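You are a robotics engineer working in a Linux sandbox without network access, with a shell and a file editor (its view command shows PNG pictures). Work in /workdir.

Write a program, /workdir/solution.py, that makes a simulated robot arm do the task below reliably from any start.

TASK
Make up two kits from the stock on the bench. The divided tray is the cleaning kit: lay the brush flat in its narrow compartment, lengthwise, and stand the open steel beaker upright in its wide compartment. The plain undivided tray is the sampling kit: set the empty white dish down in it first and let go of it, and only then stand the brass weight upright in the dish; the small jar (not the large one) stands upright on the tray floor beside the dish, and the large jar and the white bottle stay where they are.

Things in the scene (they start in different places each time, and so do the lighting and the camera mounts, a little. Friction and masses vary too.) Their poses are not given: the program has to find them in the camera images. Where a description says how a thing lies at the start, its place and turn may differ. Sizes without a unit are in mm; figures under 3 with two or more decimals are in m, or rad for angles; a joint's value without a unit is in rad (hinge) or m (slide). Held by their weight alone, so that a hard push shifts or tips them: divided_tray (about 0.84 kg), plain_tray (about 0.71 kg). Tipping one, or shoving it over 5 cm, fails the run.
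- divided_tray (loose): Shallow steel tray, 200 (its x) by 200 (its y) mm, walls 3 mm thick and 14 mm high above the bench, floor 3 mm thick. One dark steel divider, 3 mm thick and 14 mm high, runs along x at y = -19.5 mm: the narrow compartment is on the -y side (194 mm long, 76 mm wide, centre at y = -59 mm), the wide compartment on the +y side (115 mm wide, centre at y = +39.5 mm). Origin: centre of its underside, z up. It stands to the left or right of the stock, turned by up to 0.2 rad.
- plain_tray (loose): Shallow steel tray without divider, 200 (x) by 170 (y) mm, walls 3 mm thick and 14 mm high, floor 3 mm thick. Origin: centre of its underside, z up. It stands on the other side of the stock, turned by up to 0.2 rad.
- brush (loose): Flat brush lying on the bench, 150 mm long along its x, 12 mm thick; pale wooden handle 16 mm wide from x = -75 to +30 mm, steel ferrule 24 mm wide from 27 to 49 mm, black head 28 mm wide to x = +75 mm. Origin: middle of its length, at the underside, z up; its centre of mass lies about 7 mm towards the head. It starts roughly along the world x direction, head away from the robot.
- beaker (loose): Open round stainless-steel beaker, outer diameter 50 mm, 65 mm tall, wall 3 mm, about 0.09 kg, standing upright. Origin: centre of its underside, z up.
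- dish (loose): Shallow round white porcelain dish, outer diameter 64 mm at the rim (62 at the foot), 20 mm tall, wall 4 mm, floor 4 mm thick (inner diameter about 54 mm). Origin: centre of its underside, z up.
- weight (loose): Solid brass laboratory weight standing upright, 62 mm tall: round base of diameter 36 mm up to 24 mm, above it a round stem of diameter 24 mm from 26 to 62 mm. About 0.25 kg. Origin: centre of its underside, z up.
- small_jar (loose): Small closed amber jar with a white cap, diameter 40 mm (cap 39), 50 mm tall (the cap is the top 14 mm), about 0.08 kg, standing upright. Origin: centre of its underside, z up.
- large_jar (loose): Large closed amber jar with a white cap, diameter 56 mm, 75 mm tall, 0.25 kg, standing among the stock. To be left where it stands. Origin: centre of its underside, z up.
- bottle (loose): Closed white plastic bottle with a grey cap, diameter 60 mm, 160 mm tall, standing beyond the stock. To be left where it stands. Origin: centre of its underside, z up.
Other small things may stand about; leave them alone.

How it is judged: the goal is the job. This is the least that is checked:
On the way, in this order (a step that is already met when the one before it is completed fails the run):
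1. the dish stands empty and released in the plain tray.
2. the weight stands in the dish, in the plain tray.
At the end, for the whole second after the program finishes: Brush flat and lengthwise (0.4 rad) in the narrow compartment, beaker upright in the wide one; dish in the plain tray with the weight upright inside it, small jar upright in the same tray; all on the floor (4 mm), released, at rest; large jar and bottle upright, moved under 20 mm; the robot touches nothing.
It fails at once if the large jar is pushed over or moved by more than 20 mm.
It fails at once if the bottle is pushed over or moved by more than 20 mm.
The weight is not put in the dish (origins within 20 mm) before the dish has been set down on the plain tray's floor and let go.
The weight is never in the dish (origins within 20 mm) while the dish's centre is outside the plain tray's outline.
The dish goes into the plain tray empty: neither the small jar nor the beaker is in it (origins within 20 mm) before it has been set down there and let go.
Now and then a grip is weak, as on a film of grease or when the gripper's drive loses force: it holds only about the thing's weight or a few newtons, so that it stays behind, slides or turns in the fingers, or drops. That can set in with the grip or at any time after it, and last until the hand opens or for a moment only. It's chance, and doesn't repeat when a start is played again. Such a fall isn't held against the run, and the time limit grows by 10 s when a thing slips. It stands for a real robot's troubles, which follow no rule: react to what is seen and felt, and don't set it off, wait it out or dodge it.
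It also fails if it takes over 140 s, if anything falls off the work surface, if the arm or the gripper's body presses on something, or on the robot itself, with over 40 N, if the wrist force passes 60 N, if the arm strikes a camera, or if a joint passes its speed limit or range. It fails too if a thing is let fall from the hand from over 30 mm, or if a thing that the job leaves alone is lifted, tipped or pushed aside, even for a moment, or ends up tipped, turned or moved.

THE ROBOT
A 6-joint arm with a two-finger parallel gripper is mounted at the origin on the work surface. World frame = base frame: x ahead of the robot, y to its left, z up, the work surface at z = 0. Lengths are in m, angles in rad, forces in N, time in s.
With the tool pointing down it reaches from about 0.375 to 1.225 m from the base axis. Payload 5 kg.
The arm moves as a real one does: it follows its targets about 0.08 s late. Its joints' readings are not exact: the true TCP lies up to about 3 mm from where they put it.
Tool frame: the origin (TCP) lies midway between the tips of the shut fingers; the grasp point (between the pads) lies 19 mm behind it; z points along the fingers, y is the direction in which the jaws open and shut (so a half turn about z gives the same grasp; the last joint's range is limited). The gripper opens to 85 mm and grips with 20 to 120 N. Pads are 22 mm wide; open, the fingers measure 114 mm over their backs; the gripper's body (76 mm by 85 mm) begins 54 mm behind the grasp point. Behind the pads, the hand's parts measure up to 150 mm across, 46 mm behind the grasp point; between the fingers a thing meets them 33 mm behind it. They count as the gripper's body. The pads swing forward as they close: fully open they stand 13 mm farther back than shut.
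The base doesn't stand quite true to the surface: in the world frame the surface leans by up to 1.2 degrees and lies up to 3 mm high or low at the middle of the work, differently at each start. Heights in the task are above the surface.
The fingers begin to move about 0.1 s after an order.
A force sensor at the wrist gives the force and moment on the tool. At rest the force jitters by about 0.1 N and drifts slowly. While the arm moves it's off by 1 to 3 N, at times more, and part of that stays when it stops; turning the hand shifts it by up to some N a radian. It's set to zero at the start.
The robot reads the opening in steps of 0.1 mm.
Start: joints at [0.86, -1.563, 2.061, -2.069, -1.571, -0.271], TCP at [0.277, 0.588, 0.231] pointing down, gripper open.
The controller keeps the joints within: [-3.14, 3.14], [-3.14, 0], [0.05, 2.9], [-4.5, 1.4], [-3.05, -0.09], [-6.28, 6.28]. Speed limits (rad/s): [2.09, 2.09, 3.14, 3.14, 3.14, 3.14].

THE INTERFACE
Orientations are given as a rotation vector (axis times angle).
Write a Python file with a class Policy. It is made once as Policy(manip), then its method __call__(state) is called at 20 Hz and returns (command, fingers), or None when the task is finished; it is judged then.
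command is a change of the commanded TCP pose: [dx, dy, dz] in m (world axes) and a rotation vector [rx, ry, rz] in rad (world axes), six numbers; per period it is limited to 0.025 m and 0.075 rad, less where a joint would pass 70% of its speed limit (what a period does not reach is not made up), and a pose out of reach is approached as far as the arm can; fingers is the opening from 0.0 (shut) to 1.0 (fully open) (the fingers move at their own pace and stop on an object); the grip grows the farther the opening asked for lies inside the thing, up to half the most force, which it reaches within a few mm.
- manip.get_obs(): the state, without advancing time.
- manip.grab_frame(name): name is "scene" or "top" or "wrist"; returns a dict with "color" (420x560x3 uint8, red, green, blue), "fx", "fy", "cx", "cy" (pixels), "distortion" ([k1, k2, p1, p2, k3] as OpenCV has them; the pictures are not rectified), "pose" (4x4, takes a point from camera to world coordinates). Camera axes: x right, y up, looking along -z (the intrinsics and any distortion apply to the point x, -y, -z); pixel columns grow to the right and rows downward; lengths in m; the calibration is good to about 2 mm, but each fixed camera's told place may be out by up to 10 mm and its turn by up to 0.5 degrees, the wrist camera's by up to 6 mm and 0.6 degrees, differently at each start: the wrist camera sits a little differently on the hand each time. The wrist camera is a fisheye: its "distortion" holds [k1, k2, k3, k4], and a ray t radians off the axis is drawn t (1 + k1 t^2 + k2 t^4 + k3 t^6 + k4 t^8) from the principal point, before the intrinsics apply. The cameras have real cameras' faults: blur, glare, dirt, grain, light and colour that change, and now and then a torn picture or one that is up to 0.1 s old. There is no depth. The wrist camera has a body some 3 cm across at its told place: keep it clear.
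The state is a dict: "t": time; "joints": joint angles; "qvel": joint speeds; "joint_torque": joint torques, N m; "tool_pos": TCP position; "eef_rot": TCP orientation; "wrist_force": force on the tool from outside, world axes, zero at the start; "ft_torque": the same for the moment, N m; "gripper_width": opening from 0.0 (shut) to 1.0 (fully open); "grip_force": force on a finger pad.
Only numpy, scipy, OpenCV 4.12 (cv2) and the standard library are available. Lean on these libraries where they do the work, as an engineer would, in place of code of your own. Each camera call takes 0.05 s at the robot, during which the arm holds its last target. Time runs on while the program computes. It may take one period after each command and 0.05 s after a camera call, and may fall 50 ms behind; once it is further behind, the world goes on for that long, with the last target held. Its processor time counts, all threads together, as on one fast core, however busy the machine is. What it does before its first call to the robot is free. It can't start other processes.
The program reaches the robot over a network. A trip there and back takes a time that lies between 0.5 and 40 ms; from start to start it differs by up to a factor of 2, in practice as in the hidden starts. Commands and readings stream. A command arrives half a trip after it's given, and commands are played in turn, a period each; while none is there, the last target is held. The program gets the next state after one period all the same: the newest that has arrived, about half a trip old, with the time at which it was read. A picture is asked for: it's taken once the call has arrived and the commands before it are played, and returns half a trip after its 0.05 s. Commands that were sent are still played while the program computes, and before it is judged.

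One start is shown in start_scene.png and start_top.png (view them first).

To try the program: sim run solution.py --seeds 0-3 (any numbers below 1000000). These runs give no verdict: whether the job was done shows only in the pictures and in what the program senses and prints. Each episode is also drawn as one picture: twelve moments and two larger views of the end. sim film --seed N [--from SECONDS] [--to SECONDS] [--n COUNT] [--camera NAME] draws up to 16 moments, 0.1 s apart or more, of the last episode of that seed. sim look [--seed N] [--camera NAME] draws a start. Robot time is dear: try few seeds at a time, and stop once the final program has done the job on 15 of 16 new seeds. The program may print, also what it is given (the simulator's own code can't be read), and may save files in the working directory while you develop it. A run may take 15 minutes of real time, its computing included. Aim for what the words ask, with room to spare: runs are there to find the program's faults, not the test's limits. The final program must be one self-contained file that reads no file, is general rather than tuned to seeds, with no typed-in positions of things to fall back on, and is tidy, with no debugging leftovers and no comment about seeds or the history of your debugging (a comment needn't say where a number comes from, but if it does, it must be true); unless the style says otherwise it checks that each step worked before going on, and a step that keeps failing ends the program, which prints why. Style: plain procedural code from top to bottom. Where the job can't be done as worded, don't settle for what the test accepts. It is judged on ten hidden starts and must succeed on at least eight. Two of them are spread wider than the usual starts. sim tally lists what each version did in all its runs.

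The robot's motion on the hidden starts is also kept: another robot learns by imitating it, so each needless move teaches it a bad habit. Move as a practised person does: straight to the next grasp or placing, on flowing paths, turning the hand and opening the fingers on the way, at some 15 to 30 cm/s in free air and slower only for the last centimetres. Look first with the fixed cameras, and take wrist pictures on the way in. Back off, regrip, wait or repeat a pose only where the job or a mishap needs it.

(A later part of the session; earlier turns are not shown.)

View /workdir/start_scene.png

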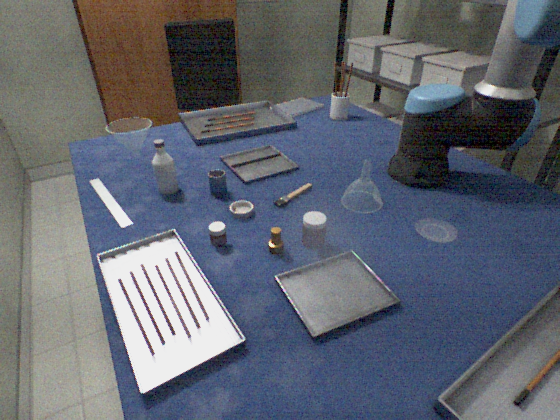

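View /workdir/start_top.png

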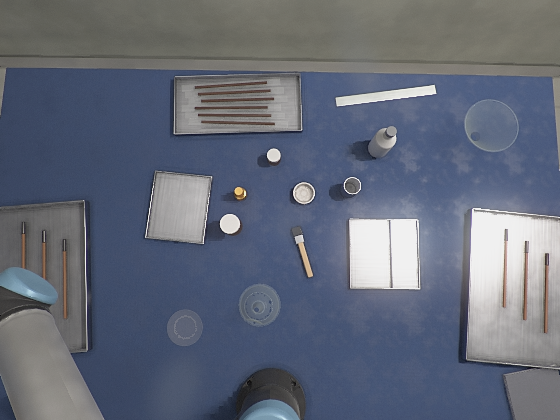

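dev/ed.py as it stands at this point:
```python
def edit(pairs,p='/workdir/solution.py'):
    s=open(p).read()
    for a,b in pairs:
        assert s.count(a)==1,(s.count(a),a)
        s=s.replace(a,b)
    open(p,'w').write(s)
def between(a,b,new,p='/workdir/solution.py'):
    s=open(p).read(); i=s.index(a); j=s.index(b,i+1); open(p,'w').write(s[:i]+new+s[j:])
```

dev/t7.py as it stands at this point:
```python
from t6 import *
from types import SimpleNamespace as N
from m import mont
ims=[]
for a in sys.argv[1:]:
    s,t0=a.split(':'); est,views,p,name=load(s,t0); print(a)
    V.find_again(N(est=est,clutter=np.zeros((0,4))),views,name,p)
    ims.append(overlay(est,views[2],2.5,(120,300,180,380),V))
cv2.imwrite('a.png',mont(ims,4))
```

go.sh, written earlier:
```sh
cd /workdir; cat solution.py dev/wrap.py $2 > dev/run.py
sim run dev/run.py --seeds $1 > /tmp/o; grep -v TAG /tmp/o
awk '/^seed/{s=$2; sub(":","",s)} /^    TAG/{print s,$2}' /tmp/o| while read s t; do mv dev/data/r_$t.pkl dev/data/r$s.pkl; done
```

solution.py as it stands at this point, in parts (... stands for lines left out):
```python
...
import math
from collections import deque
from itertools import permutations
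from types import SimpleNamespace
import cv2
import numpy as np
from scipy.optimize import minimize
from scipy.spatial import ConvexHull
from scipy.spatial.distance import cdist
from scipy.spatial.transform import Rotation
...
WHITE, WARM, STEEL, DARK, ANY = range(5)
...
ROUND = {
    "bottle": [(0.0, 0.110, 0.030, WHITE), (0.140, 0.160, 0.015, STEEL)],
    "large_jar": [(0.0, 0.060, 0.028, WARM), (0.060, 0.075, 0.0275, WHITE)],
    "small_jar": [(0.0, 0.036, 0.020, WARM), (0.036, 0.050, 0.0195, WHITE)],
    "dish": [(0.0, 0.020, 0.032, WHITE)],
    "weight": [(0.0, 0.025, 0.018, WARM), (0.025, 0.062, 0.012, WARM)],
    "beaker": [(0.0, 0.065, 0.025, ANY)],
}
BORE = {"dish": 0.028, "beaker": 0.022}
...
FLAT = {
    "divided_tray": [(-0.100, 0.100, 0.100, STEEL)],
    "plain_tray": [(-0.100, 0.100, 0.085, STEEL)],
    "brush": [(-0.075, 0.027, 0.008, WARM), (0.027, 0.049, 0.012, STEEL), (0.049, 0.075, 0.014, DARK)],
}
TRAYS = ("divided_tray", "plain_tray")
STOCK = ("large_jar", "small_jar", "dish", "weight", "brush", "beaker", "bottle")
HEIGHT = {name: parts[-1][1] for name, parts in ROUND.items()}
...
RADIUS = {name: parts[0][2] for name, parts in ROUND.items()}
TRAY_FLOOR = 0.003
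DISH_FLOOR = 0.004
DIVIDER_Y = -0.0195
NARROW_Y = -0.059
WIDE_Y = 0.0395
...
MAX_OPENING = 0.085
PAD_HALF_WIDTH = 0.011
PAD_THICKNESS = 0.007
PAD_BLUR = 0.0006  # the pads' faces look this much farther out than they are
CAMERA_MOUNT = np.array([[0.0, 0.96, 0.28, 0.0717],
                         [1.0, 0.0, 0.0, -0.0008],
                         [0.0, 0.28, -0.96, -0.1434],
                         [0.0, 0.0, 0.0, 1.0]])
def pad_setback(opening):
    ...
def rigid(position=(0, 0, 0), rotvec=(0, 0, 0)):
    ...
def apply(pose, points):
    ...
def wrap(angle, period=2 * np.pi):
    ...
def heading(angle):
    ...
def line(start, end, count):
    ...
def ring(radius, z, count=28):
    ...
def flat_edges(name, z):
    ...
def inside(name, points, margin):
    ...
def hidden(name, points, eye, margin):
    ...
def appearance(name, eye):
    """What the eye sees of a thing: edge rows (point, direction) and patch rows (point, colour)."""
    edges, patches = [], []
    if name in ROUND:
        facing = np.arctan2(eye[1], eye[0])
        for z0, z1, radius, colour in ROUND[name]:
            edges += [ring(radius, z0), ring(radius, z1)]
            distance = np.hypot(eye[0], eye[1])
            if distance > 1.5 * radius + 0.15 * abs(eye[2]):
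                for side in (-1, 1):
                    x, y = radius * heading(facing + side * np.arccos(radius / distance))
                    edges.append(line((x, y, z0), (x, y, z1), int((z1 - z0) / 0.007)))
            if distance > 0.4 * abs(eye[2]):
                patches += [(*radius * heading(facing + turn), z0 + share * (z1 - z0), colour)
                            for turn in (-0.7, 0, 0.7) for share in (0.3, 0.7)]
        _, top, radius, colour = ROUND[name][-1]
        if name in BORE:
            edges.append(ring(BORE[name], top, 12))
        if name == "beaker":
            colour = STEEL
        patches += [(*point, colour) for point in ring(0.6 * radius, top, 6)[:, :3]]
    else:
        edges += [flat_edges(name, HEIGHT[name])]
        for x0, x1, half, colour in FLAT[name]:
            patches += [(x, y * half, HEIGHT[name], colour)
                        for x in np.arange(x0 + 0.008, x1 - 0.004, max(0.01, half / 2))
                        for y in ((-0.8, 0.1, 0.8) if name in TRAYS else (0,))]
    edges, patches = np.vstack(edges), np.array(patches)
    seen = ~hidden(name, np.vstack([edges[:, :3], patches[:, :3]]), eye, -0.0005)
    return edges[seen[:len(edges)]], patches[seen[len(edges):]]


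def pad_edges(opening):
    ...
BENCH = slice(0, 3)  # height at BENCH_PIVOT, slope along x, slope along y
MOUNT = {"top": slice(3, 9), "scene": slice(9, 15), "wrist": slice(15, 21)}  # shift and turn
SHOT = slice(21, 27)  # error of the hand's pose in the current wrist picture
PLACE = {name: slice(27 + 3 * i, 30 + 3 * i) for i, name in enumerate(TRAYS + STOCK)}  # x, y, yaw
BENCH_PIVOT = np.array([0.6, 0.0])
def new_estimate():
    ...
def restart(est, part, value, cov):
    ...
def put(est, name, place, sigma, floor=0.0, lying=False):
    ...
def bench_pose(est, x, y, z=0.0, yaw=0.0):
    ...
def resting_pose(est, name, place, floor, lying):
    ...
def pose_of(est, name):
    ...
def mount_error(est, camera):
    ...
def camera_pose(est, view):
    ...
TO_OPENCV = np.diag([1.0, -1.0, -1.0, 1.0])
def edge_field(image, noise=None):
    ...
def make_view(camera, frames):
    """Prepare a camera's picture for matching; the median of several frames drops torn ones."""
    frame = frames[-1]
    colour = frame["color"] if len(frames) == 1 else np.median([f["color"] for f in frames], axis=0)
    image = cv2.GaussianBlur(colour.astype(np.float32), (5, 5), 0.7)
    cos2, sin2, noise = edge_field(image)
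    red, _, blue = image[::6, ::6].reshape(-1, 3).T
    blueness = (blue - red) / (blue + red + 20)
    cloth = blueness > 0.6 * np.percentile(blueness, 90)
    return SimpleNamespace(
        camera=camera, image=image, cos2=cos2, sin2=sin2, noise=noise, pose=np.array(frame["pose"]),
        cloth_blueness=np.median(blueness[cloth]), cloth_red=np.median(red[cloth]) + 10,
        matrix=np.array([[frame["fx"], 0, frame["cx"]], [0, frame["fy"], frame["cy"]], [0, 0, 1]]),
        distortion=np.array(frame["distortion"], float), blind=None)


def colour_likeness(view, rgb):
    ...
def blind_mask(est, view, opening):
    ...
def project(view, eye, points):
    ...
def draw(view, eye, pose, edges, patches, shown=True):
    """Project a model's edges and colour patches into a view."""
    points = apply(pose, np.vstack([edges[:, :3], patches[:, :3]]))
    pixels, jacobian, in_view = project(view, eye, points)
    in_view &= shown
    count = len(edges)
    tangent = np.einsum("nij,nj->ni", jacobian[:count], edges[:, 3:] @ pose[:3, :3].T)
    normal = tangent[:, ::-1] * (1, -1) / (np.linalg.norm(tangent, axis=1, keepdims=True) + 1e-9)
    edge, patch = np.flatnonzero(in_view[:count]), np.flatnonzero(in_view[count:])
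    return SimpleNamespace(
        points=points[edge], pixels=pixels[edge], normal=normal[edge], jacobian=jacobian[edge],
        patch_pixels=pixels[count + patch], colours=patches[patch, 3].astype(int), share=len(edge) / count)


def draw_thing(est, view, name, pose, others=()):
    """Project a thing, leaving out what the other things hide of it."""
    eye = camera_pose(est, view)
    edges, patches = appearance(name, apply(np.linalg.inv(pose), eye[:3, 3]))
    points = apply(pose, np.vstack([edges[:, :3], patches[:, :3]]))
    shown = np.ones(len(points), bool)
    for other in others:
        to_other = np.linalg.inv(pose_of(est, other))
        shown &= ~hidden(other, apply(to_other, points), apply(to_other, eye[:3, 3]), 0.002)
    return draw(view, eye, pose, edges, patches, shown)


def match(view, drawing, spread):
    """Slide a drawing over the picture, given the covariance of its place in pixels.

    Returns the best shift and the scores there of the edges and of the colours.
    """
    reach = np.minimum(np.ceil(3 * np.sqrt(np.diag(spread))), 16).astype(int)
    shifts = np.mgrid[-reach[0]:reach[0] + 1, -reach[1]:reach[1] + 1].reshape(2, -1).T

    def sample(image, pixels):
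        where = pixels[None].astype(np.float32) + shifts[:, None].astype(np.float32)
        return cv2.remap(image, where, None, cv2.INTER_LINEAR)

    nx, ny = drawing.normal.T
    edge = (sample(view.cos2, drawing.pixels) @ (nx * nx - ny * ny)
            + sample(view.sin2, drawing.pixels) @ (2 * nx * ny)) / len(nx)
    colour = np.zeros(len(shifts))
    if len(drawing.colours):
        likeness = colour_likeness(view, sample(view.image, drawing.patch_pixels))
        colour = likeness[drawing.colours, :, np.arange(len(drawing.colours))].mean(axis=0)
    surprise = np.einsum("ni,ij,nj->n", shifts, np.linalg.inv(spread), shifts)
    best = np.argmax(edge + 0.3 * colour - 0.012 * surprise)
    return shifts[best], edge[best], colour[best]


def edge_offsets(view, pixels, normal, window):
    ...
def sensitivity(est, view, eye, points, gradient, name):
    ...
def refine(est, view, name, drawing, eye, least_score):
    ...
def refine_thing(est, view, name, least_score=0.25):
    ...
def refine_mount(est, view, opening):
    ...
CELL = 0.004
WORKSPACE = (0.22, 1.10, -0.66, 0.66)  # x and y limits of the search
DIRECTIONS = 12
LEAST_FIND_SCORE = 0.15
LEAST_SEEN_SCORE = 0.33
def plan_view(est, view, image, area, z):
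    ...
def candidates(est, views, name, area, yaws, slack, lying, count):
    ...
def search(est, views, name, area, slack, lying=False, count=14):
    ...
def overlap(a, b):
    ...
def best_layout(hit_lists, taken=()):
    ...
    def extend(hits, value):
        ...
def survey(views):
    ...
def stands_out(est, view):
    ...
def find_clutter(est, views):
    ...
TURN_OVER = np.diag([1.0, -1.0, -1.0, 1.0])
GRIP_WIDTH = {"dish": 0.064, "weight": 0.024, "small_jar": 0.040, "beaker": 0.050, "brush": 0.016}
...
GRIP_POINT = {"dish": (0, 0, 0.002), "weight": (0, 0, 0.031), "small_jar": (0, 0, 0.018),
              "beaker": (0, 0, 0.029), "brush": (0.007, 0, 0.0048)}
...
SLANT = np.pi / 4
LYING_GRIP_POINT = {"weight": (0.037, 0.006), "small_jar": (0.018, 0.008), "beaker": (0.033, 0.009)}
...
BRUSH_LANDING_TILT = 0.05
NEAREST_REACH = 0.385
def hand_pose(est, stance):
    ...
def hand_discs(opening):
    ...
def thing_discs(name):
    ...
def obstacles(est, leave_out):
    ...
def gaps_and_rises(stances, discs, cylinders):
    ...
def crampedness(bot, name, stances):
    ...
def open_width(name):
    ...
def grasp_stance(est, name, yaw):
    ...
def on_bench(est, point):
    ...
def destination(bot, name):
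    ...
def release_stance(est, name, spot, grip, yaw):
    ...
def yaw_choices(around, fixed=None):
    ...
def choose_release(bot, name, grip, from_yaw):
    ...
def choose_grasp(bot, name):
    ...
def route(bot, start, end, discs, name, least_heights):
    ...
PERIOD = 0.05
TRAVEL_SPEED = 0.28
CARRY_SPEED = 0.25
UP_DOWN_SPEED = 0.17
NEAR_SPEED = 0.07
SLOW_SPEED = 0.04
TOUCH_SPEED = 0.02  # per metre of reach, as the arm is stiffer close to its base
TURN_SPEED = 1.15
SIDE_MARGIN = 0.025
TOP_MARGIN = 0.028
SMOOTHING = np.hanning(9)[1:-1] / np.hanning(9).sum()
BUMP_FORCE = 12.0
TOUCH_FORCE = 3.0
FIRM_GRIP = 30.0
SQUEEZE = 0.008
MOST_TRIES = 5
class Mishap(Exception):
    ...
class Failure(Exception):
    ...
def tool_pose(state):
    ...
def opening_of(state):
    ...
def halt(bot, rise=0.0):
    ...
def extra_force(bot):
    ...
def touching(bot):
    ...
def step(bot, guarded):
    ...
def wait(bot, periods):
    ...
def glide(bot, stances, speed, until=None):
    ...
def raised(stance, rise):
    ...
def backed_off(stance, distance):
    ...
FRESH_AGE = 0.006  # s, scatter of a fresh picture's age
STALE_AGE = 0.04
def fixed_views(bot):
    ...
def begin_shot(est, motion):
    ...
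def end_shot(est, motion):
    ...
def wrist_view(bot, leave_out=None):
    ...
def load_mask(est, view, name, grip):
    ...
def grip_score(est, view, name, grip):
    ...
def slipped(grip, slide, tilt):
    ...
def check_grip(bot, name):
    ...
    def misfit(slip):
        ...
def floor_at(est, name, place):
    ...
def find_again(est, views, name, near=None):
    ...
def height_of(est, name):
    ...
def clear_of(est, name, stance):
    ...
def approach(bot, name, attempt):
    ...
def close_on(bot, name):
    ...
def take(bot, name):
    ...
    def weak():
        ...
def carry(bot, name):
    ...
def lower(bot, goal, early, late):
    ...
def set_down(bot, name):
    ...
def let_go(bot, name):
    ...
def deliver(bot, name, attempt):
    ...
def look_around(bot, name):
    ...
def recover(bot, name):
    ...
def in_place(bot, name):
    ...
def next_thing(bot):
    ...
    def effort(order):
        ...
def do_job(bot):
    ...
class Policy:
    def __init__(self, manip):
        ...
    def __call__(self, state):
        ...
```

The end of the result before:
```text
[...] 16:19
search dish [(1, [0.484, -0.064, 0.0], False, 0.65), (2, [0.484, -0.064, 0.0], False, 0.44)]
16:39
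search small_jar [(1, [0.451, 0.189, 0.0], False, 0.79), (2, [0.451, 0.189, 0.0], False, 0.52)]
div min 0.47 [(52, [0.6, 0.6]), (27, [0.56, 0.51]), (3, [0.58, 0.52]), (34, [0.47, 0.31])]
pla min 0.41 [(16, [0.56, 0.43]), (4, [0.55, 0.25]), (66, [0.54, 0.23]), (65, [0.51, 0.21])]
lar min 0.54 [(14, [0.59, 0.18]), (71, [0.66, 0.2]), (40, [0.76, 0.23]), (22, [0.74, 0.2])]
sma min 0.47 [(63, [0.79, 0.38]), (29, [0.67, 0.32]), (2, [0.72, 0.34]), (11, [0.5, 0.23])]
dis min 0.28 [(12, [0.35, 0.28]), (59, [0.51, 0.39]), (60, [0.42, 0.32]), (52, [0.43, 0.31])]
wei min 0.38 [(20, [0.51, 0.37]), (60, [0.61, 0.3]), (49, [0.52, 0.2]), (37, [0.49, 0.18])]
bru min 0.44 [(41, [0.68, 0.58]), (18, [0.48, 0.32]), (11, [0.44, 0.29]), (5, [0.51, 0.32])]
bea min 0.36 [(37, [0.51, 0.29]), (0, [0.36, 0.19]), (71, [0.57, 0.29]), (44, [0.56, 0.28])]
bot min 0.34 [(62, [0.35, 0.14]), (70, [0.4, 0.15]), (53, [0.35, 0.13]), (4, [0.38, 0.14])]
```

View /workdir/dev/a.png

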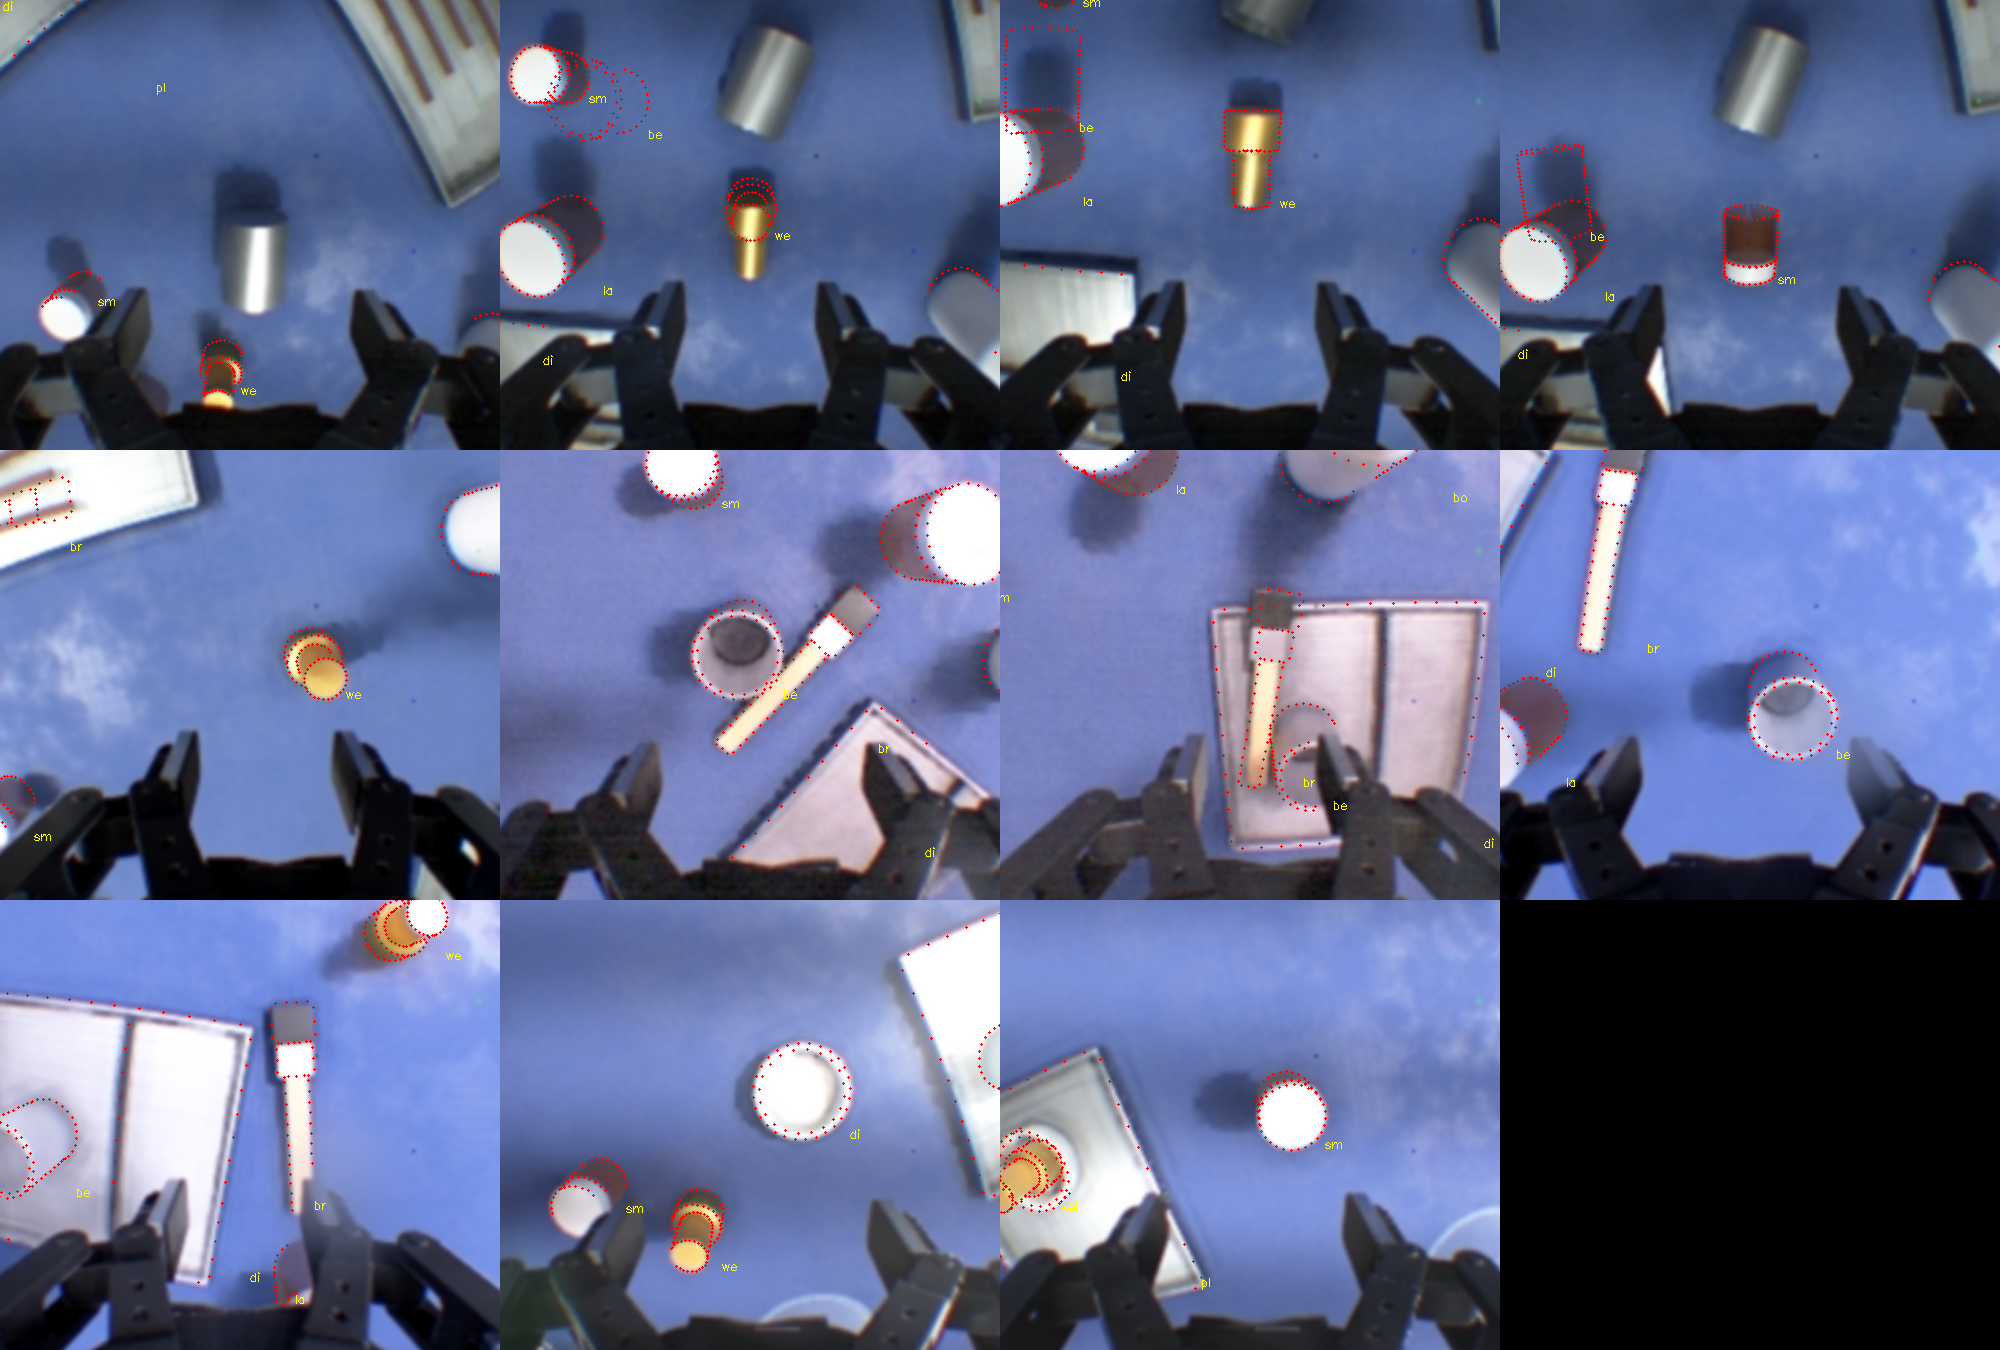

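```bash
cd /workdir/dev; python3 - <<'E'
from ed import *
edit([
('''            # The dish's foot is left out: it is white on steel, and its shadow would be taken for it.
            edges += [ring(radius, z) for z in ((z1,) if name == "dish" else (z0, z1))]
''','''            edges += [ring(radius, z0), ring(radius, z1)]
'''),
("ring(BORE[name], top, 20)","ring(BORE[name], top, 14)"),
('''    points = apply(pose, np.vstack([edges[:, :3], patches[:, :3]]))
    shown = np.ones(len(points), bool)
''','''    if name == "dish" and est.floor.get(name):
        # Its foot is faint against steel, and its shadow would be taken for it.
        edges = edges[edges[:, 2] > 0]
    points = apply(pose, np.vstack([edges[:, :3], patches[:, :3]]))
    shown = np.ones(len(points), bool)
'''),
("camera=camera, image=image,","camera=camera, rgb=image, image=image,"),
("colour_likeness(view, sample(view.image,","colour_likeness(view, sample(view.rgb,"),
("def blueness(rgb):",'''def by_hue(view):
    """The view with edges of hue alone: highlights swamp the outline of metal that lies on its side."""
    image = 250 * view.rgb / (view.rgb.sum(axis=2, keepdims=True) + 30)
    cos2, sin2, noise = edge_field(image)
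    return SimpleNamespace(**vars(view) | {"image": image, "cos2": cos2, "sin2": sin2, "noise": noise})


def blueness(rgb):'''),
('''    drawing = draw_thing(est, view, name, pose_of(est, name), occluded=True)
''','''    if est.lying[name] and not est.floor[name]:
        view = by_hue(view)
    drawing = draw_thing(est, view, name, pose_of(est, name), occluded=True)
'''),
('''    found = [(hit, looks) for looks in choices for lying in {False, name in LYING_GRIP_POINT}
             for hit in search(est, looks, name, area, 1, lying, occluded=True)
''','''    tries = [(looks, False) for looks in choices]
    if name in LYING_GRIP_POINT:
        tries += [(looks, True) for looks in choices] + [([by_hue(view) for view in looks], True) for looks in choices]
    found = [(hit, looks) for looks, lying in tries for hit in search(est, looks, name, area, 1, lying, occluded=True)
'''),
])
E
python3 t7.py 19:11 19:31 19:39 19:58 13:25 14:18  15:12 16:39 | cut -c1-280
```

View /workdir/dev/a.png

```text
19:11
search beaker [(1, [0.619, -0.037, 1.058], True, 0.34), (2, [0.795, 0.039, 1.558], True, 0.28), (2, [0.615, -0.045, 1.058], True, 0.27), (2, [0.619, -0.045, 1.058], True, 0.27), (2, [0.511, -0.025, 0.0], False, 0.27)]
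19:31
search weight [(1, [0.595, -0.145, -1.742], True, 0.59), (2, [0.595, -0.145, -1.742], True, 0.53), (1, [0.603, -0.117, 0.0], False, 0.41), (1, [0.591, -0.145, -1.942], True, 0.28)]
19:39
search weight [(1, [0.598, -0.139, -1.742], True, 0.57), (2, [0.594, -0.143, -1.742], True, 0.53), (1, [0.602, -0.123, 0.0], False, 0.46), (1, [0.598, -0.143, -1.642], True, 0.42), (2, [0.598, -0.143, -1.642], True, 0.38)]
19:58
search small_jar [(1, [0.594, -0.149, -1.842], True, 0.6)]
13:25
search weight [(1, [0.667, -0.132, 0.0], False, 0.72), (2, [0.667, -0.132, 0.0], False, 0.62)]
14:18
search beaker [(1, [0.571, -0.132, 0.0], False, 0.69), (2, [0.575, -0.128, 0.0], False, 0.41), (1, [0.559, -0.256, 0.158], True, 0.37), (2, [0.599, -0.276, -1.442], True, 0.37), (1, [0.491, -0.268, -3.042], True, 0.34)]
15:12
search beaker [(1, [0.435, -0.044, 0.0], False, 0.72), (2, [0.435, -0.04, 0.0], False, 0.61), (2, [0.427, -0.052, -2.142], True, 0.31)]
16:39
search small_jar [(1, [0.451, 0.189, 0.0], False, 0.79), (2, [0.451, 0.189, 0.0], False, 0.52)]
```

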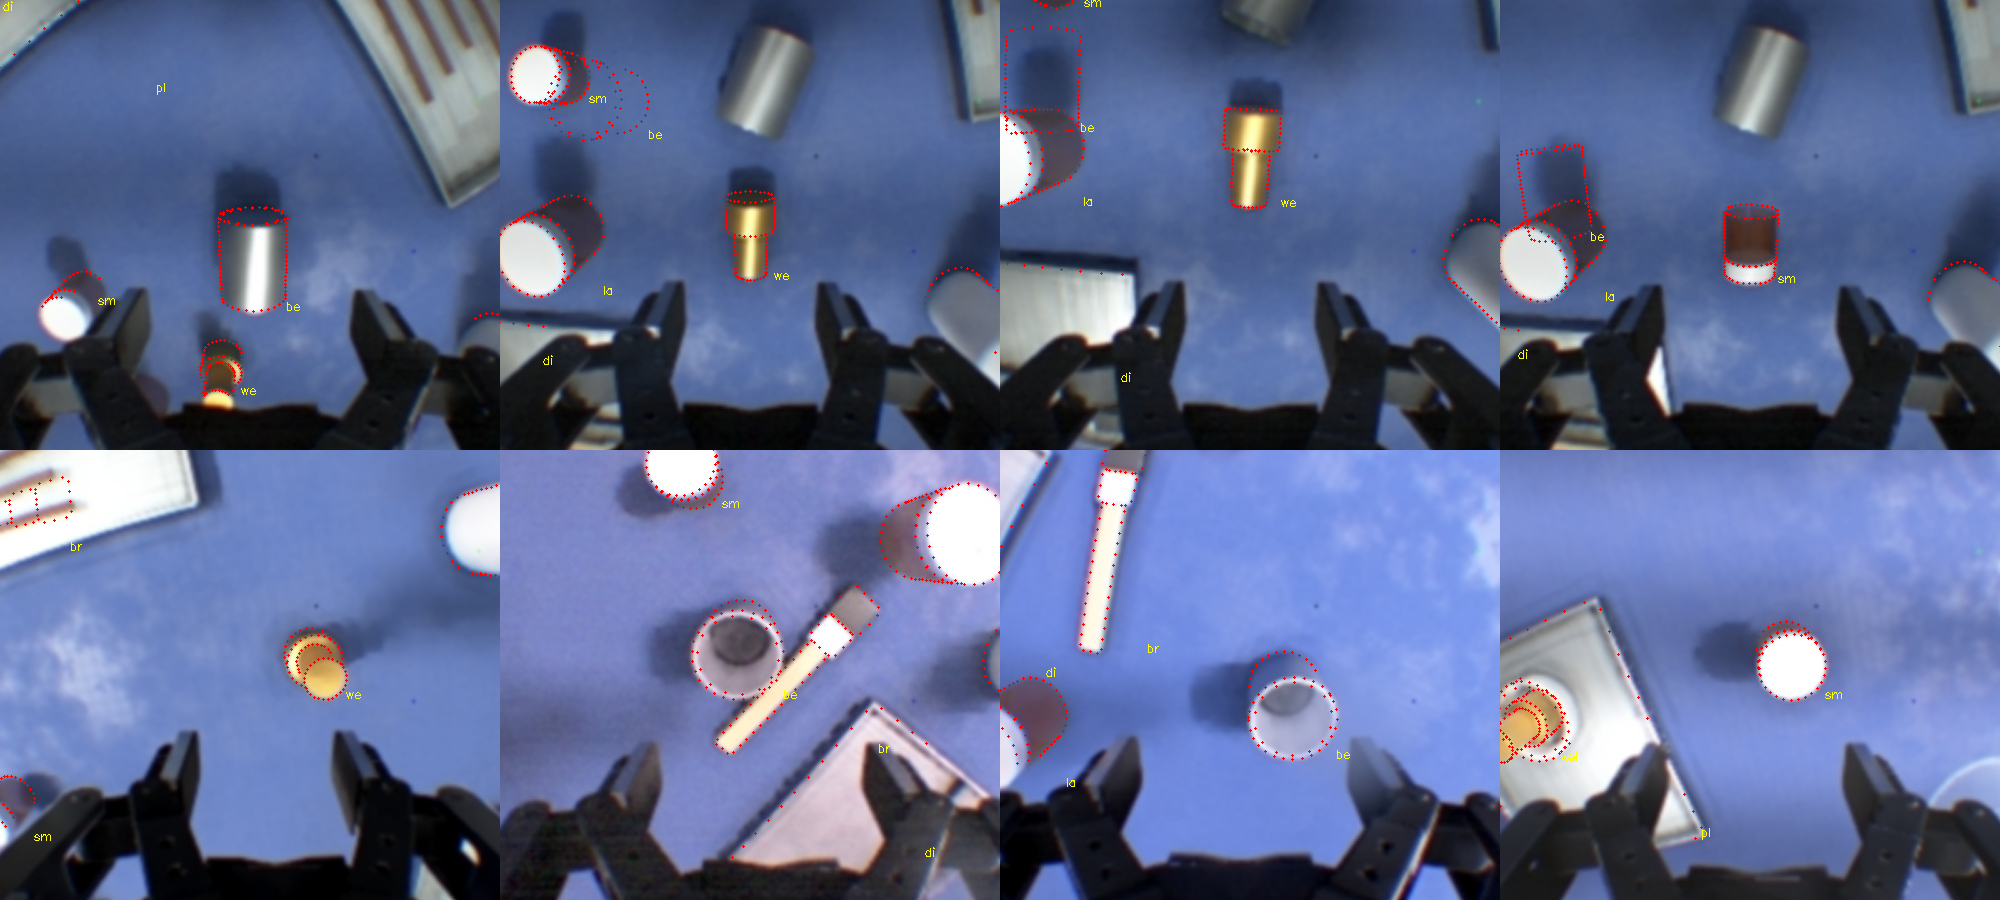

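```bash
cd /workdir && wc -l solution.py && sed -n 1,480p solution.py
```

```bash
cd /workdir && sed -n 481,900p solution.py
```

```bash
cd /workdir && sed -n '901,$p' solution.py; cat dev/wrap.py dev/go.sh dev/ed.py; sim tally
```

```text
1419 solution.py
"""Make up the cleaning kit and the sampling kit from the stock on the bench.

The fixed cameras find the things by their outlines and colours.  One Kalman filter holds the
things' poses, the lean of the bench and the cameras' mounting errors; wrist pictures taken on
the way refine it.  Each thing is then picked, carried, set down by feel and checked, and a thing
that slips is looked for and fetched again.  Lengths are in m, angles in rad, forces in N.
"""
import math
from collections import deque
from itertools import permutations
from types import SimpleNamespace

import cv2
import numpy as np
from scipy.spatial import ConvexHull
from scipy.spatial.distance import cdist
from scipy.spatial.transform import Rotation

cv2.setNumThreads(1)

# ---------------------------------------------------------------------------------------------
# The things
# ---------------------------------------------------------------------------------------------

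WHITE, WARM, STEEL, DARK, MIRROR = range(5)

# Round things are stacks of (bottom, top, radius, colour).
ROUND = {
    "bottle": [(0.0, 0.110, 0.030, WHITE), (0.140, 0.160, 0.015, STEEL)],
    "large_jar": [(0.0, 0.060, 0.028, WARM), (0.060, 0.075, 0.0275, WHITE)],
    "small_jar": [(0.0, 0.036, 0.020, WARM), (0.036, 0.050, 0.0195, WHITE)],
    "dish": [(0.0, 0.020, 0.032, WHITE)],
    "weight": [(0.0, 0.025, 0.018, WARM), (0.025, 0.062, 0.012, WARM)],
    "beaker": [(0.0, 0.065, 0.025, MIRROR)],
}
BORE = {"dish": 0.028, "beaker": 0.022}
# Flat things are rows of (x from, x to, half width, colour).
FLAT = {
    "divided_tray": [(-0.100, 0.100, 0.100, STEEL)],
    "plain_tray": [(-0.100, 0.100, 0.085, STEEL)],
    "brush": [(-0.075, 0.027, 0.008, WARM), (0.027, 0.049, 0.012, STEEL), (0.049, 0.075, 0.014, DARK)],
}
TRAYS = ("divided_tray", "plain_tray")
STOCK = ("large_jar", "small_jar", "dish", "weight", "brush", "beaker", "bottle")
HEIGHT = {name: parts[-1][1] for name, parts in ROUND.items()}
HEIGHT.update(divided_tray=0.014, plain_tray=0.014, brush=0.012)
RADIUS = {name: parts[0][2] for name, parts in ROUND.items()}
TRAY_FLOOR = 0.003
DISH_FLOOR = 0.004
DIVIDER_Y = -0.0195
NARROW_Y = -0.059
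WIDE_Y = 0.0395

# ---------------------------------------------------------------------------------------------
# The hand, in the tool frame
# ---------------------------------------------------------------------------------------------

MAX_OPENING = 0.085
CAMERA_MOUNT = np.array([[0.0, 0.96, 0.28, 0.0717],
                         [1.0, 0.0, 0.0, -0.0008],
                         [0.0, 0.28, -0.96, -0.1434],
                         [0.0, 0.0, 0.0, 1.0]])
# One half of the fully open hand's outline against the bench, as the wrist camera sees it:
# (from, to, number of points), in mm.  The first three lines are the pad.
HAND_OUTLINE = [
    ((-10.4, 42.5, -35.1), (-10.3, 42.7, -16.1), 7),  # pad face, far edge
    ((-9.4, 42.6, -15.1), (10.6, 42.8, -15.2), 9),  # pad face, tip
    ((11.5, 43.0, -20.2), (11.6, 48.2, -19.9), 4),  # pad top
    ((8.1, 54.7, -24.4), (7.5, 55.7, -40.6), 5),  # finger back
    ((22.7, 21.0, -88.4), (20.5, 26.6, -80.4), 6),  # inner link
    ((12.9, 7.9, -77.7), (11.6, 12.8, -76.3), 5),  # palm
    ((12.6, 72.1, -75.0), (14.1, 66.0, -110.9), 12),  # outer link, outside
    ((-8.4, 58.3, -82.7), (-11.0, 62.1, -64.9), 6),  # outer link, inside
    ((8.2, 60.9, -58.9), (7.8, 65.8, -59.9), 3),  # finger foot
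    ((15.9, 29.9, -101.1), (15.3, 35.2, -107.5), 5),  # body
]


def pad_setback(opening):
    """How far the fingertips stand behind the TCP: they swing on an arc, 13 mm when fully open."""
    link, shut = 0.057, -0.1
    return link * (np.cos(shut) - np.sqrt(1 - (np.sin(shut) + opening / 2 / link) ** 2))


# ---------------------------------------------------------------------------------------------
# Geometry
# ---------------------------------------------------------------------------------------------

def rigid(position=(0, 0, 0), rotvec=(0, 0, 0)):
    pose = np.eye(4)
    pose[:3, :3] = cv2.Rodrigues(np.array(rotvec, float))[0]
    pose[:3, 3] = position
    return pose


def apply(pose, points):
    return np.asarray(points) @ pose[:3, :3].T + pose[:3, 3]


def wrap(angle, period=2 * np.pi):
    return (angle + period / 2) % period - period / 2


def heading(angle):
    return np.array([np.cos(angle), np.sin(angle)])


def line(start, end, count):
    """Points spread along an edge, with the edge's direction at each."""
    start, end = np.array(start, float), np.array(end, float)
    share = (np.arange(count)[:, None] + 0.5) / count
    direction = (end - start) / np.linalg.norm(end - start)
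    return np.hstack([start + share * (end - start), np.tile(direction, (count, 1))])


def ring(radius, z, count=28):
    angle = np.arange(count) * 2 * np.pi / count
    cos, sin, one = np.cos(angle), np.sin(angle), np.ones(count)
    return np.column_stack([radius * cos, radius * sin, z * one, -sin, cos, 0 * one])


def flat_edges(name, z):
    spacing = 0.016 if name in TRAYS else 0.007
    edges = []
    for x0, x1, half, _ in FLAT[name]:
        along, across = int((x1 - x0) / spacing), max(3, int(2 * half / spacing))
        edges += [line((x0, y, z), (x1, y, z), along) for y in (-half, half)]
        edges += [line((x, -half, z), (x, half, z), across) for x in (x0, x1)]
    if name == "divided_tray":
        edges.append(line((-0.097, DIVIDER_Y, z), (0.097, DIVIDER_Y, z), 12))
    return np.vstack(edges)


def inside(name, points, margin):
    """Which points, in the thing's own frame, lie within its body grown by the margin."""
    x, y, z = points[..., 0], points[..., 1], points[..., 2]
    within = np.zeros(x.shape, bool)
    if name in ROUND:
        radius = np.hypot(x, y)
        for z0, z1, r, _ in ROUND[name]:
            within |= (radius < r + margin) & (z > z0 - max(margin, 0)) & (z < z1 + margin)
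    else:
        for x0, x1, half, _ in FLAT[name]:
            within |= (x > x0 - margin) & (x < x1 + margin) & (abs(y) < half + margin)
        within &= (z > 0) & (z < HEIGHT[name] + margin)
    return within


def hidden(name, points, eye, margin):
    """Which points the thing's body hides from the eye, all in the thing's own frame."""
    rays = eye - points
    rays /= np.linalg.norm(rays, axis=1, keepdims=True)
    steps = np.geomspace(0.002, 0.25, 18)[:, None, None]
    return inside(name, points + steps * rays, margin).any(axis=0)


def appearance(name, eye, upright=True):
    """What the eye sees of a thing: edge rows (point, direction) and patch rows (point, colour)."""
    edges, patches = [], []
    if name in ROUND:
        facing, distance = np.arctan2(eye[1], eye[0]), np.hypot(eye[0], eye[1])
        for z0, z1, radius, colour in ROUND[name]:
            edges += [ring(radius, z0), ring(radius, z1)]
            if colour == MIRROR and not upright:
                colour = STEEL
            if distance > 1.5 * radius + 0.15 * abs(eye[2]):
                for side in (-1, 1):
                    x, y = radius * heading(facing + side * np.arccos(radius / distance))
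                    edges.append(line((x, y, z0), (x, y, z1), int((z1 - z0) / (0.006 if upright else 0.003))))
            if distance > 0.4 * abs(eye[2]):
                patches += [(*radius * heading(facing + turn), z0 + share * (z1 - z0), colour)
                            for turn in (-0.7, 0, 0.7) for share in (0.3, 0.7)]
        _, top, radius, colour = ROUND[name][-1]
        if name in BORE:
            edges.append(ring(BORE[name], top, 14))
        if name == "beaker":
            colour = STEEL
        if upright or eye[2] > top + 0.3 * distance:
            patches += [(*point, colour) for point in ring(0.6 * radius, top, 6)[:, :3]]
    else:
        edges += [flat_edges(name, HEIGHT[name])]
        for x0, x1, half, colour in FLAT[name]:
            patches += [(x, y * half, HEIGHT[name], colour)
                        for x in np.arange(x0 + 0.008, x1 - 0.004, max(0.01, half / 2))
                        for y in ((-0.8, 0.1, 0.8) if name in TRAYS else (0,))]
    edges, patches = np.vstack(edges), np.reshape(patches, (-1, 4))
    rays = eye - edges[:, :3]
    end_on = abs(np.sum(rays * edges[:, 3:], axis=1)) > 0.93 * np.linalg.norm(rays, axis=1)
    seen = ~hidden(name, np.vstack([edges[:, :3], patches[:, :3]]), eye, -0.0005)
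    return edges[seen[:len(edges)] & ~end_on], patches[seen[len(edges):]]


def hand_edges(lines):
    """Edges of both halves of the hand, all running the same way round it."""
    mirror = np.array([0.001, -0.001, 0.001])
    return np.vstack([line(abs(mirror) * start, abs(mirror) * end, count) for start, end, count in lines]
                     + [line(mirror * end, mirror * start, count) for start, end, count in lines])


# ---------------------------------------------------------------------------------------------
# The estimate: one state vector and its covariance
# ---------------------------------------------------------------------------------------------

BENCH = slice(0, 3)  # height at BENCH_PIVOT, slope along x, slope along y
MOUNT = {"top": slice(3, 9), "scene": slice(9, 15), "wrist": slice(15, 21)}  # shift and turn
SHOT = slice(21, 27)  # error of the hand's pose in the current wrist picture
PLACE = {name: slice(27 + 3 * i, 30 + 3 * i) for i, name in enumerate(TRAYS + STOCK)}  # x, y, yaw
BENCH_PIVOT = np.array([0.6, 0.0])


def new_estimate():
    sigma = np.zeros(27 + 3 * len(PLACE))
    sigma[BENCH] = 0.002, 0.011, 0.011
    sigma[MOUNT["top"]] = sigma[MOUNT["scene"]] = [0.006] * 3 + [0.005] * 3
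    sigma[MOUNT["wrist"]] = [0.004] * 3 + [0.006] * 3
    return SimpleNamespace(x=np.zeros(len(sigma)), cov=np.diag(sigma ** 2), floor={}, lying={})


def restart(est, part, value, cov):
    """Give a part of the state a new value that owes nothing to the rest."""
    est.x[part] = value
    est.cov[part, :] = est.cov[:, part] = 0
    est.cov[part, part] = cov


def put(est, name, place, sigma, floor=0.0, lying=False):
    """Enter a thing at (x, y, yaw), resting `floor` above the bench."""
    restart(est, PLACE[name], place, np.diag([sigma, sigma, 15 * sigma]) ** 2)
    est.floor[name], est.lying[name] = floor, lying


def bench_pose(est, x, y, z=0.0, yaw=0.0):
    """The world pose of a frame z above the bench at (x, y) and square to it."""
    height, slope = est.x[BENCH][0], est.x[BENCH][1:]
    origin = (x, y, height + slope @ (np.array([x, y]) - BENCH_PIVOT))
    return rigid(origin, (slope[1], -slope[0], 0)) @ rigid((0, 0, z), (0, 0, yaw))


def resting_pose(est, name, place, floor, lying):
    """A thing's own frame; one that lies on its side has its middle at the place, top towards yaw."""
    pose = bench_pose(est, place[0], place[1], floor, place[2])
    if lying:
        pose = pose @ rigid((-HEIGHT[name] / 2, 0, RADIUS[name]), (0, np.pi / 2, 0))
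    return pose


def pose_of(est, name):
    return resting_pose(est, name, est.x[PLACE[name]], est.floor[name], est.lying[name])


def mount_error(est, camera):
    return rigid(*est.x[MOUNT[camera]].reshape(2, 3))


def camera_pose(est, view):
    pose = view.pose @ mount_error(est, view.camera)
    if view.camera == "wrist":
        pose = pose @ rigid(*est.x[SHOT].reshape(2, 3))
    return pose


# ---------------------------------------------------------------------------------------------
# Pictures
# ---------------------------------------------------------------------------------------------

TO_OPENCV = np.diag([1.0, -1.0, -1.0, 1.0])


def edge_field(image, noise=None):
    """Edge direction at each pixel as (cos, sin) of twice its angle, faded out where it is weak."""
    gx = cv2.Sobel(image, cv2.CV_32F, 1, 0, scale=0.125)
    gy = cv2.Sobel(image, cv2.CV_32F, 0, 1, scale=0.125)
    xx, xy, yy = (cv2.transform(product, np.ones((1, 3))) for product in (gx * gx, gx * gy, gy * gy))
    energy = xx + yy
    if noise is None:
        noise = 4 * float(np.median(energy[::5, ::5])) + 4
    scale = 0.7 * energy + 0.3 * cv2.dilate(energy, np.ones((3, 3))) + noise
    return (xx - yy) / scale, 2 * xy / scale, noise


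def make_view(camera, frames):
    """Prepare a camera's picture for matching; the median of several frames drops torn ones."""
    frame = frames[-1]
    colour = frame["color"] if len(frames) == 1 else np.median([f["color"] for f in frames], axis=0)
    image = cv2.GaussianBlur(colour.astype(np.float32), (5, 5), 0.7)
    cos2, sin2, noise = edge_field(image)
    samples = image[::6, ::6].reshape(-1, 3)
    cloth = samples[blueness(samples) > 0.6 * np.percentile(blueness(samples), 90)]
    return SimpleNamespace(
        camera=camera, rgb=image, image=image, cos2=cos2, sin2=sin2, noise=noise, pose=np.array(frame["pose"]),
        cloth_blueness=np.median(blueness(cloth)), cloth_red=np.median(cloth[:, 0]) + 10, tint=0.0,
        matrix=np.array([[frame["fx"], 0, frame["cx"]], [0, frame["fy"], frame["cy"]], [0, 0, 1]]),
        distortion=np.array(frame["distortion"], float), blind=None)


def by_hue(view):
    """The view with edges of hue alone: highlights swamp the outline of metal that lies on its side."""
    image = 250 * view.rgb / (view.rgb.sum(axis=2, keepdims=True) + 30)
    cos2, sin2, noise = edge_field(image)
    return SimpleNamespace(**vars(view) | {"image": image, "cos2": cos2, "sin2": sin2, "noise": noise})


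def blueness(rgb):
    return (rgb[..., 2] - rgb[..., 0]) / (rgb[..., 2] + rgb[..., 0] + 20)


def colour_likeness(view, rgb):
    """How well pixels pass for each of the colours, from 0 to 1, measured against the blue cloth."""
    # The tint is gone where the picture is burnt out.
    blue = blueness(rgb) - view.tint * np.clip((255 - rgb[..., 1]) / 40, 0, 1)
    plain = np.clip(2 - 2.5 * blue / max(view.cloth_blueness - view.tint, 0.05), 0, 1)
    warm = np.clip((-blue - 0.02) / 0.08, 0, 1)
    bright = np.clip(((rgb[..., 0] + 10) / view.cloth_red - 1.3) / 0.5, 0, 1)
    grey = plain * (1 - 0.7 * warm)
    return np.stack([grey * bright, warm, grey, grey * (1 - bright), (1 - warm) * (1 - bright)])


def blind_mask(est, view, opening):
    """The part of the wrist picture that the hand itself covers."""
    mask = np.zeros(view.cos2.shape, np.uint8)
    eye, tip, half = CAMERA_MOUNT @ mount_error(est, "wrist"), -pad_setback(opening), opening / 2
    finger = np.array([(0.013, half - 0.002, tip), (-0.013, half - 0.002, tip), (-0.013, half, tip - 0.04),
                       (0.013, half + 0.010, tip), (0.016, half + 0.030, tip - 0.04),
                       (0.016, 0.068, -0.095), (0.016, 0.012, -0.08)])
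    for side in (-1, 1):
        pixels = project(view, eye, finger * (1, side, 1))[0]
        cv2.fillConvexPoly(mask, cv2.convexHull(pixels.astype(np.int32)), 1)
    palm_row = int(project(view, eye, np.array([(0.011, 0.0, -0.073)]))[0][0, 1])
    mask[palm_row:] = 1
    return mask


def project(view, eye, points):
    """Pixels of points for a camera at pose `eye`, their derivatives, and which are in the picture."""
    to_camera = TO_OPENCV @ np.linalg.inv(eye)
    local = apply(to_camera, points)
    ahead = local[:, 2] > 0.35 * np.linalg.norm(local, axis=1)
    zero = np.zeros(3)
    if view.camera == "wrist":
        pixels, jacobian = cv2.fisheye.projectPoints(local[None], zero, zero, view.matrix, view.distortion)
        jacobian = jacobian[:, 11:14]
    else:
        pixels, jacobian = cv2.projectPoints(local, zero, zero, view.matrix, view.distortion)
        jacobian = jacobian[:, 3:6]
    pixels = pixels.reshape(-1, 2)
    shown = ahead & np.all((pixels > 3) & (pixels < np.array(view.cos2.shape[::-1]) - 4), axis=1)
    if view.blind is not None:
        column, row = pixels[shown].astype(int).T
        shown[shown] = view.blind[row, column] == 0
    return pixels, jacobian.reshape(-1, 2, 3) @ to_camera[:3, :3], shown


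def draw(view, eye, pose, edges, patches, shown=True):
    """Project a model's edges and colour patches into a view."""
    points = apply(pose, np.vstack([edges[:, :3], patches[:, :3]]))
    pixels, jacobian, in_view = project(view, eye, points)
    in_view &= shown
    count = len(edges)
    tangent = np.einsum("nij,nj->ni", jacobian[:count], edges[:, 3:] @ pose[:3, :3].T)
    normal = tangent[:, ::-1] * (1, -1) / (np.linalg.norm(tangent, axis=1, keepdims=True) + 1e-9)
    edge, patch = np.flatnonzero(in_view[:count]), np.flatnonzero(in_view[count:])
    return SimpleNamespace(
        points=points[edge], pixels=pixels[edge], normal=normal[edge], jacobian=jacobian[edge],
        patch_pixels=pixels[count + patch], colours=patches[patch, 3].astype(int), share=len(edge) / count)


def draw_thing(est, view, name, pose, occluded=False):
    """Project a thing, if need be leaving out what the round things near it hide."""
    eye = camera_pose(est, view)
    edges, patches = appearance(name, apply(np.linalg.inv(pose), eye[:3, 3]), pose[2, 2] > 0.5)
    if name == "dish" and est.floor.get(name):
        # Its foot is faint against steel, and its shadow would be taken for it.
        edges = edges[edges[:, 2] > 0]
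    points = apply(pose, np.vstack([edges[:, :3], patches[:, :3]]))
    shown = np.ones(len(points), bool)
    for other in (ROUND.keys() & est.floor.keys()) - {name} if occluded else ():
        if math.dist(est.x[PLACE[other]][:2], pose[:2, 3]) < 0.1 + 1.5 * HEIGHT[other]:
            to_other = np.linalg.inv(pose_of(est, other))
            shown &= ~hidden(other, apply(to_other, points), apply(to_other, eye[:3, 3]), 0.007)
    return draw(view, eye, pose, edges, patches, shown)


def match(view, drawing, spread):
    """Slide a drawing over the picture, given the covariance of its place in pixels.

    Returns the best shift and the scores there: one for each edge point, and one for the colours.
    """
    reach = np.minimum(np.ceil(3 * np.sqrt(np.diag(spread))), 16).astype(int)
    shifts = np.mgrid[-reach[0]:reach[0] + 1, -reach[1]:reach[1] + 1].reshape(2, -1).T

    def sample(image, pixels):
        where = pixels[None].astype(np.float32) + shifts[:, None].astype(np.float32)
        return cv2.remap(image, where, None, cv2.INTER_LINEAR)

    nx, ny = drawing.normal.T
    edges = sample(view.cos2, drawing.pixels) * (nx * nx - ny * ny) + sample(view.sin2, drawing.pixels) * 2 * nx * ny
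    colour = np.zeros(len(shifts))
    if len(drawing.colours):
        likeness = colour_likeness(view, sample(view.rgb, drawing.patch_pixels))
        colour = np.mean([likeness[c][:, drawing.colours == c].mean(axis=1) for c in set(drawing.colours)], axis=0)
    surprise = np.einsum("ni,ij,nj->n", shifts, np.linalg.inv(spread), shifts)
    best = np.argmax(edges.mean(axis=1) + 0.3 * colour - 0.012 * surprise)
    return shifts[best], edges[best], colour[best]


def edge_offsets(view, pixels, normal, window):
    """Distance along each normal to the nearest clear edge, and whether there is one."""
    steps = np.arange(-4, 4.01, 0.25)
    where = (pixels[:, None] + steps[:, None] * normal[:, None]).astype(np.float32)
    profile = cv2.remap(view.image, where, None, cv2.INTER_CUBIC)
    slope = np.linalg.norm(profile[:, 4:] - profile[:, :-4], axis=2)
    steps = steps[2:-2]
    peak = np.zeros(slope.shape, bool)
    peak[:, 1:-1] = (slope[:, 1:-1] >= slope[:, :-2]) & (slope[:, 1:-1] > slope[:, 2:])
    merit = peak * slope * np.exp(-0.5 * (steps / window) ** 2)
    return steps[merit.argmax(axis=1)], merit.max(axis=1) ** 2 > view.noise


def sensitivity(est, view, eye, points, gradient, name):
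    """Derivatives by the state of pixel measures whose derivatives by the points are `gradient`."""
    rows = np.zeros((len(points), len(est.x)))
    by_camera = -np.hstack([gradient @ eye[:3, :3], np.cross(points - eye[:3, 3], gradient) @ eye[:3, :3]])
    rows[:, MOUNT[view.camera]] = by_camera
    if name != "hand":
        rows[:, SHOT] = by_camera * (view.camera == "wrist")
        rows[:, BENCH] = gradient[:, 2:] * np.column_stack([np.ones(len(points)), points[:, :2] - BENCH_PIVOT])
        arm = points[:, :2] - est.x[PLACE[name]][:2]
        turns = name in FLAT or est.lying[name]
        by_yaw = turns * (arm[:, 0] * gradient[:, 1] - arm[:, 1] * gradient[:, 0])
        rows[:, PLACE[name]] = np.column_stack([gradient[:, :2], by_yaw])
    return rows


def refine(est, view, name, drawing, eye, least_score):
    """Match a drawing near where it is expected and update the estimate from its edges.

    Returns the edge score, or None if too little of the thing is in view.
    """
    if drawing.share < 0.45:
        return None
    middle = np.tile(drawing.points.mean(axis=0), (2, 1))
    rows = sensitivity(est, view, eye, middle, drawing.jacobian.mean(axis=0), name)
    shift, edges, _ = match(view, drawing, rows @ est.cov @ rows.T + 0.6 * np.eye(2))
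    score = edges.mean()
    if score < least_score:
        return score
    normal = drawing.normal
    rows = sensitivity(est, view, eye, drawing.points, np.einsum("ni,nij->nj", normal, drawing.jacobian), name)
    # Besides each edge's own noise, the whole outline may be a little shifted or swollen by glare.
    outward = np.sign(np.sum(normal * (drawing.pixels - drawing.pixels.mean(axis=0)), axis=1))
    if name == "hand":
        outward[:] = 1
    slack = 1.0 if name in TRAYS else 0.4
    shared = slack ** 2 * (normal @ normal.T + 1.5 * np.outer(outward, outward))
    expected = rows @ est.cov @ rows.T + shared
    guess = normal @ shift
    for window in (2.0, 1.3, 1.0):
        offsets, clear = edge_offsets(view, drawing.pixels + guess[:, None] * normal, normal, window)
        noise = np.where(clear, 0.5 + (offsets / window) ** 2, 1e4)
        inverse = np.linalg.inv(expected + np.diag(noise))
        weighted = inverse @ (guess + offsets)
        guess = expected @ weighted
    cross = est.cov @ rows.T
    est.x += cross @ weighted
    est.cov -= cross @ inverse @ cross.T
    est.cov = (est.cov + est.cov.T) / 2
    return score


def refine_thing(est, view, name, least_score):
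    """Update the estimate from one thing in one view; returns its edge score, or None if unseen."""
    if est.lying[name] and not est.floor[name]:
        view = by_hue(view)
    drawing = draw_thing(est, view, name, pose_of(est, name), occluded=True)
    return refine(est, view, name, drawing, camera_pose(est, view), least_score)


def refine_mount(est, view):
    """Update the wrist camera's mount from the outline of the open hand.
```

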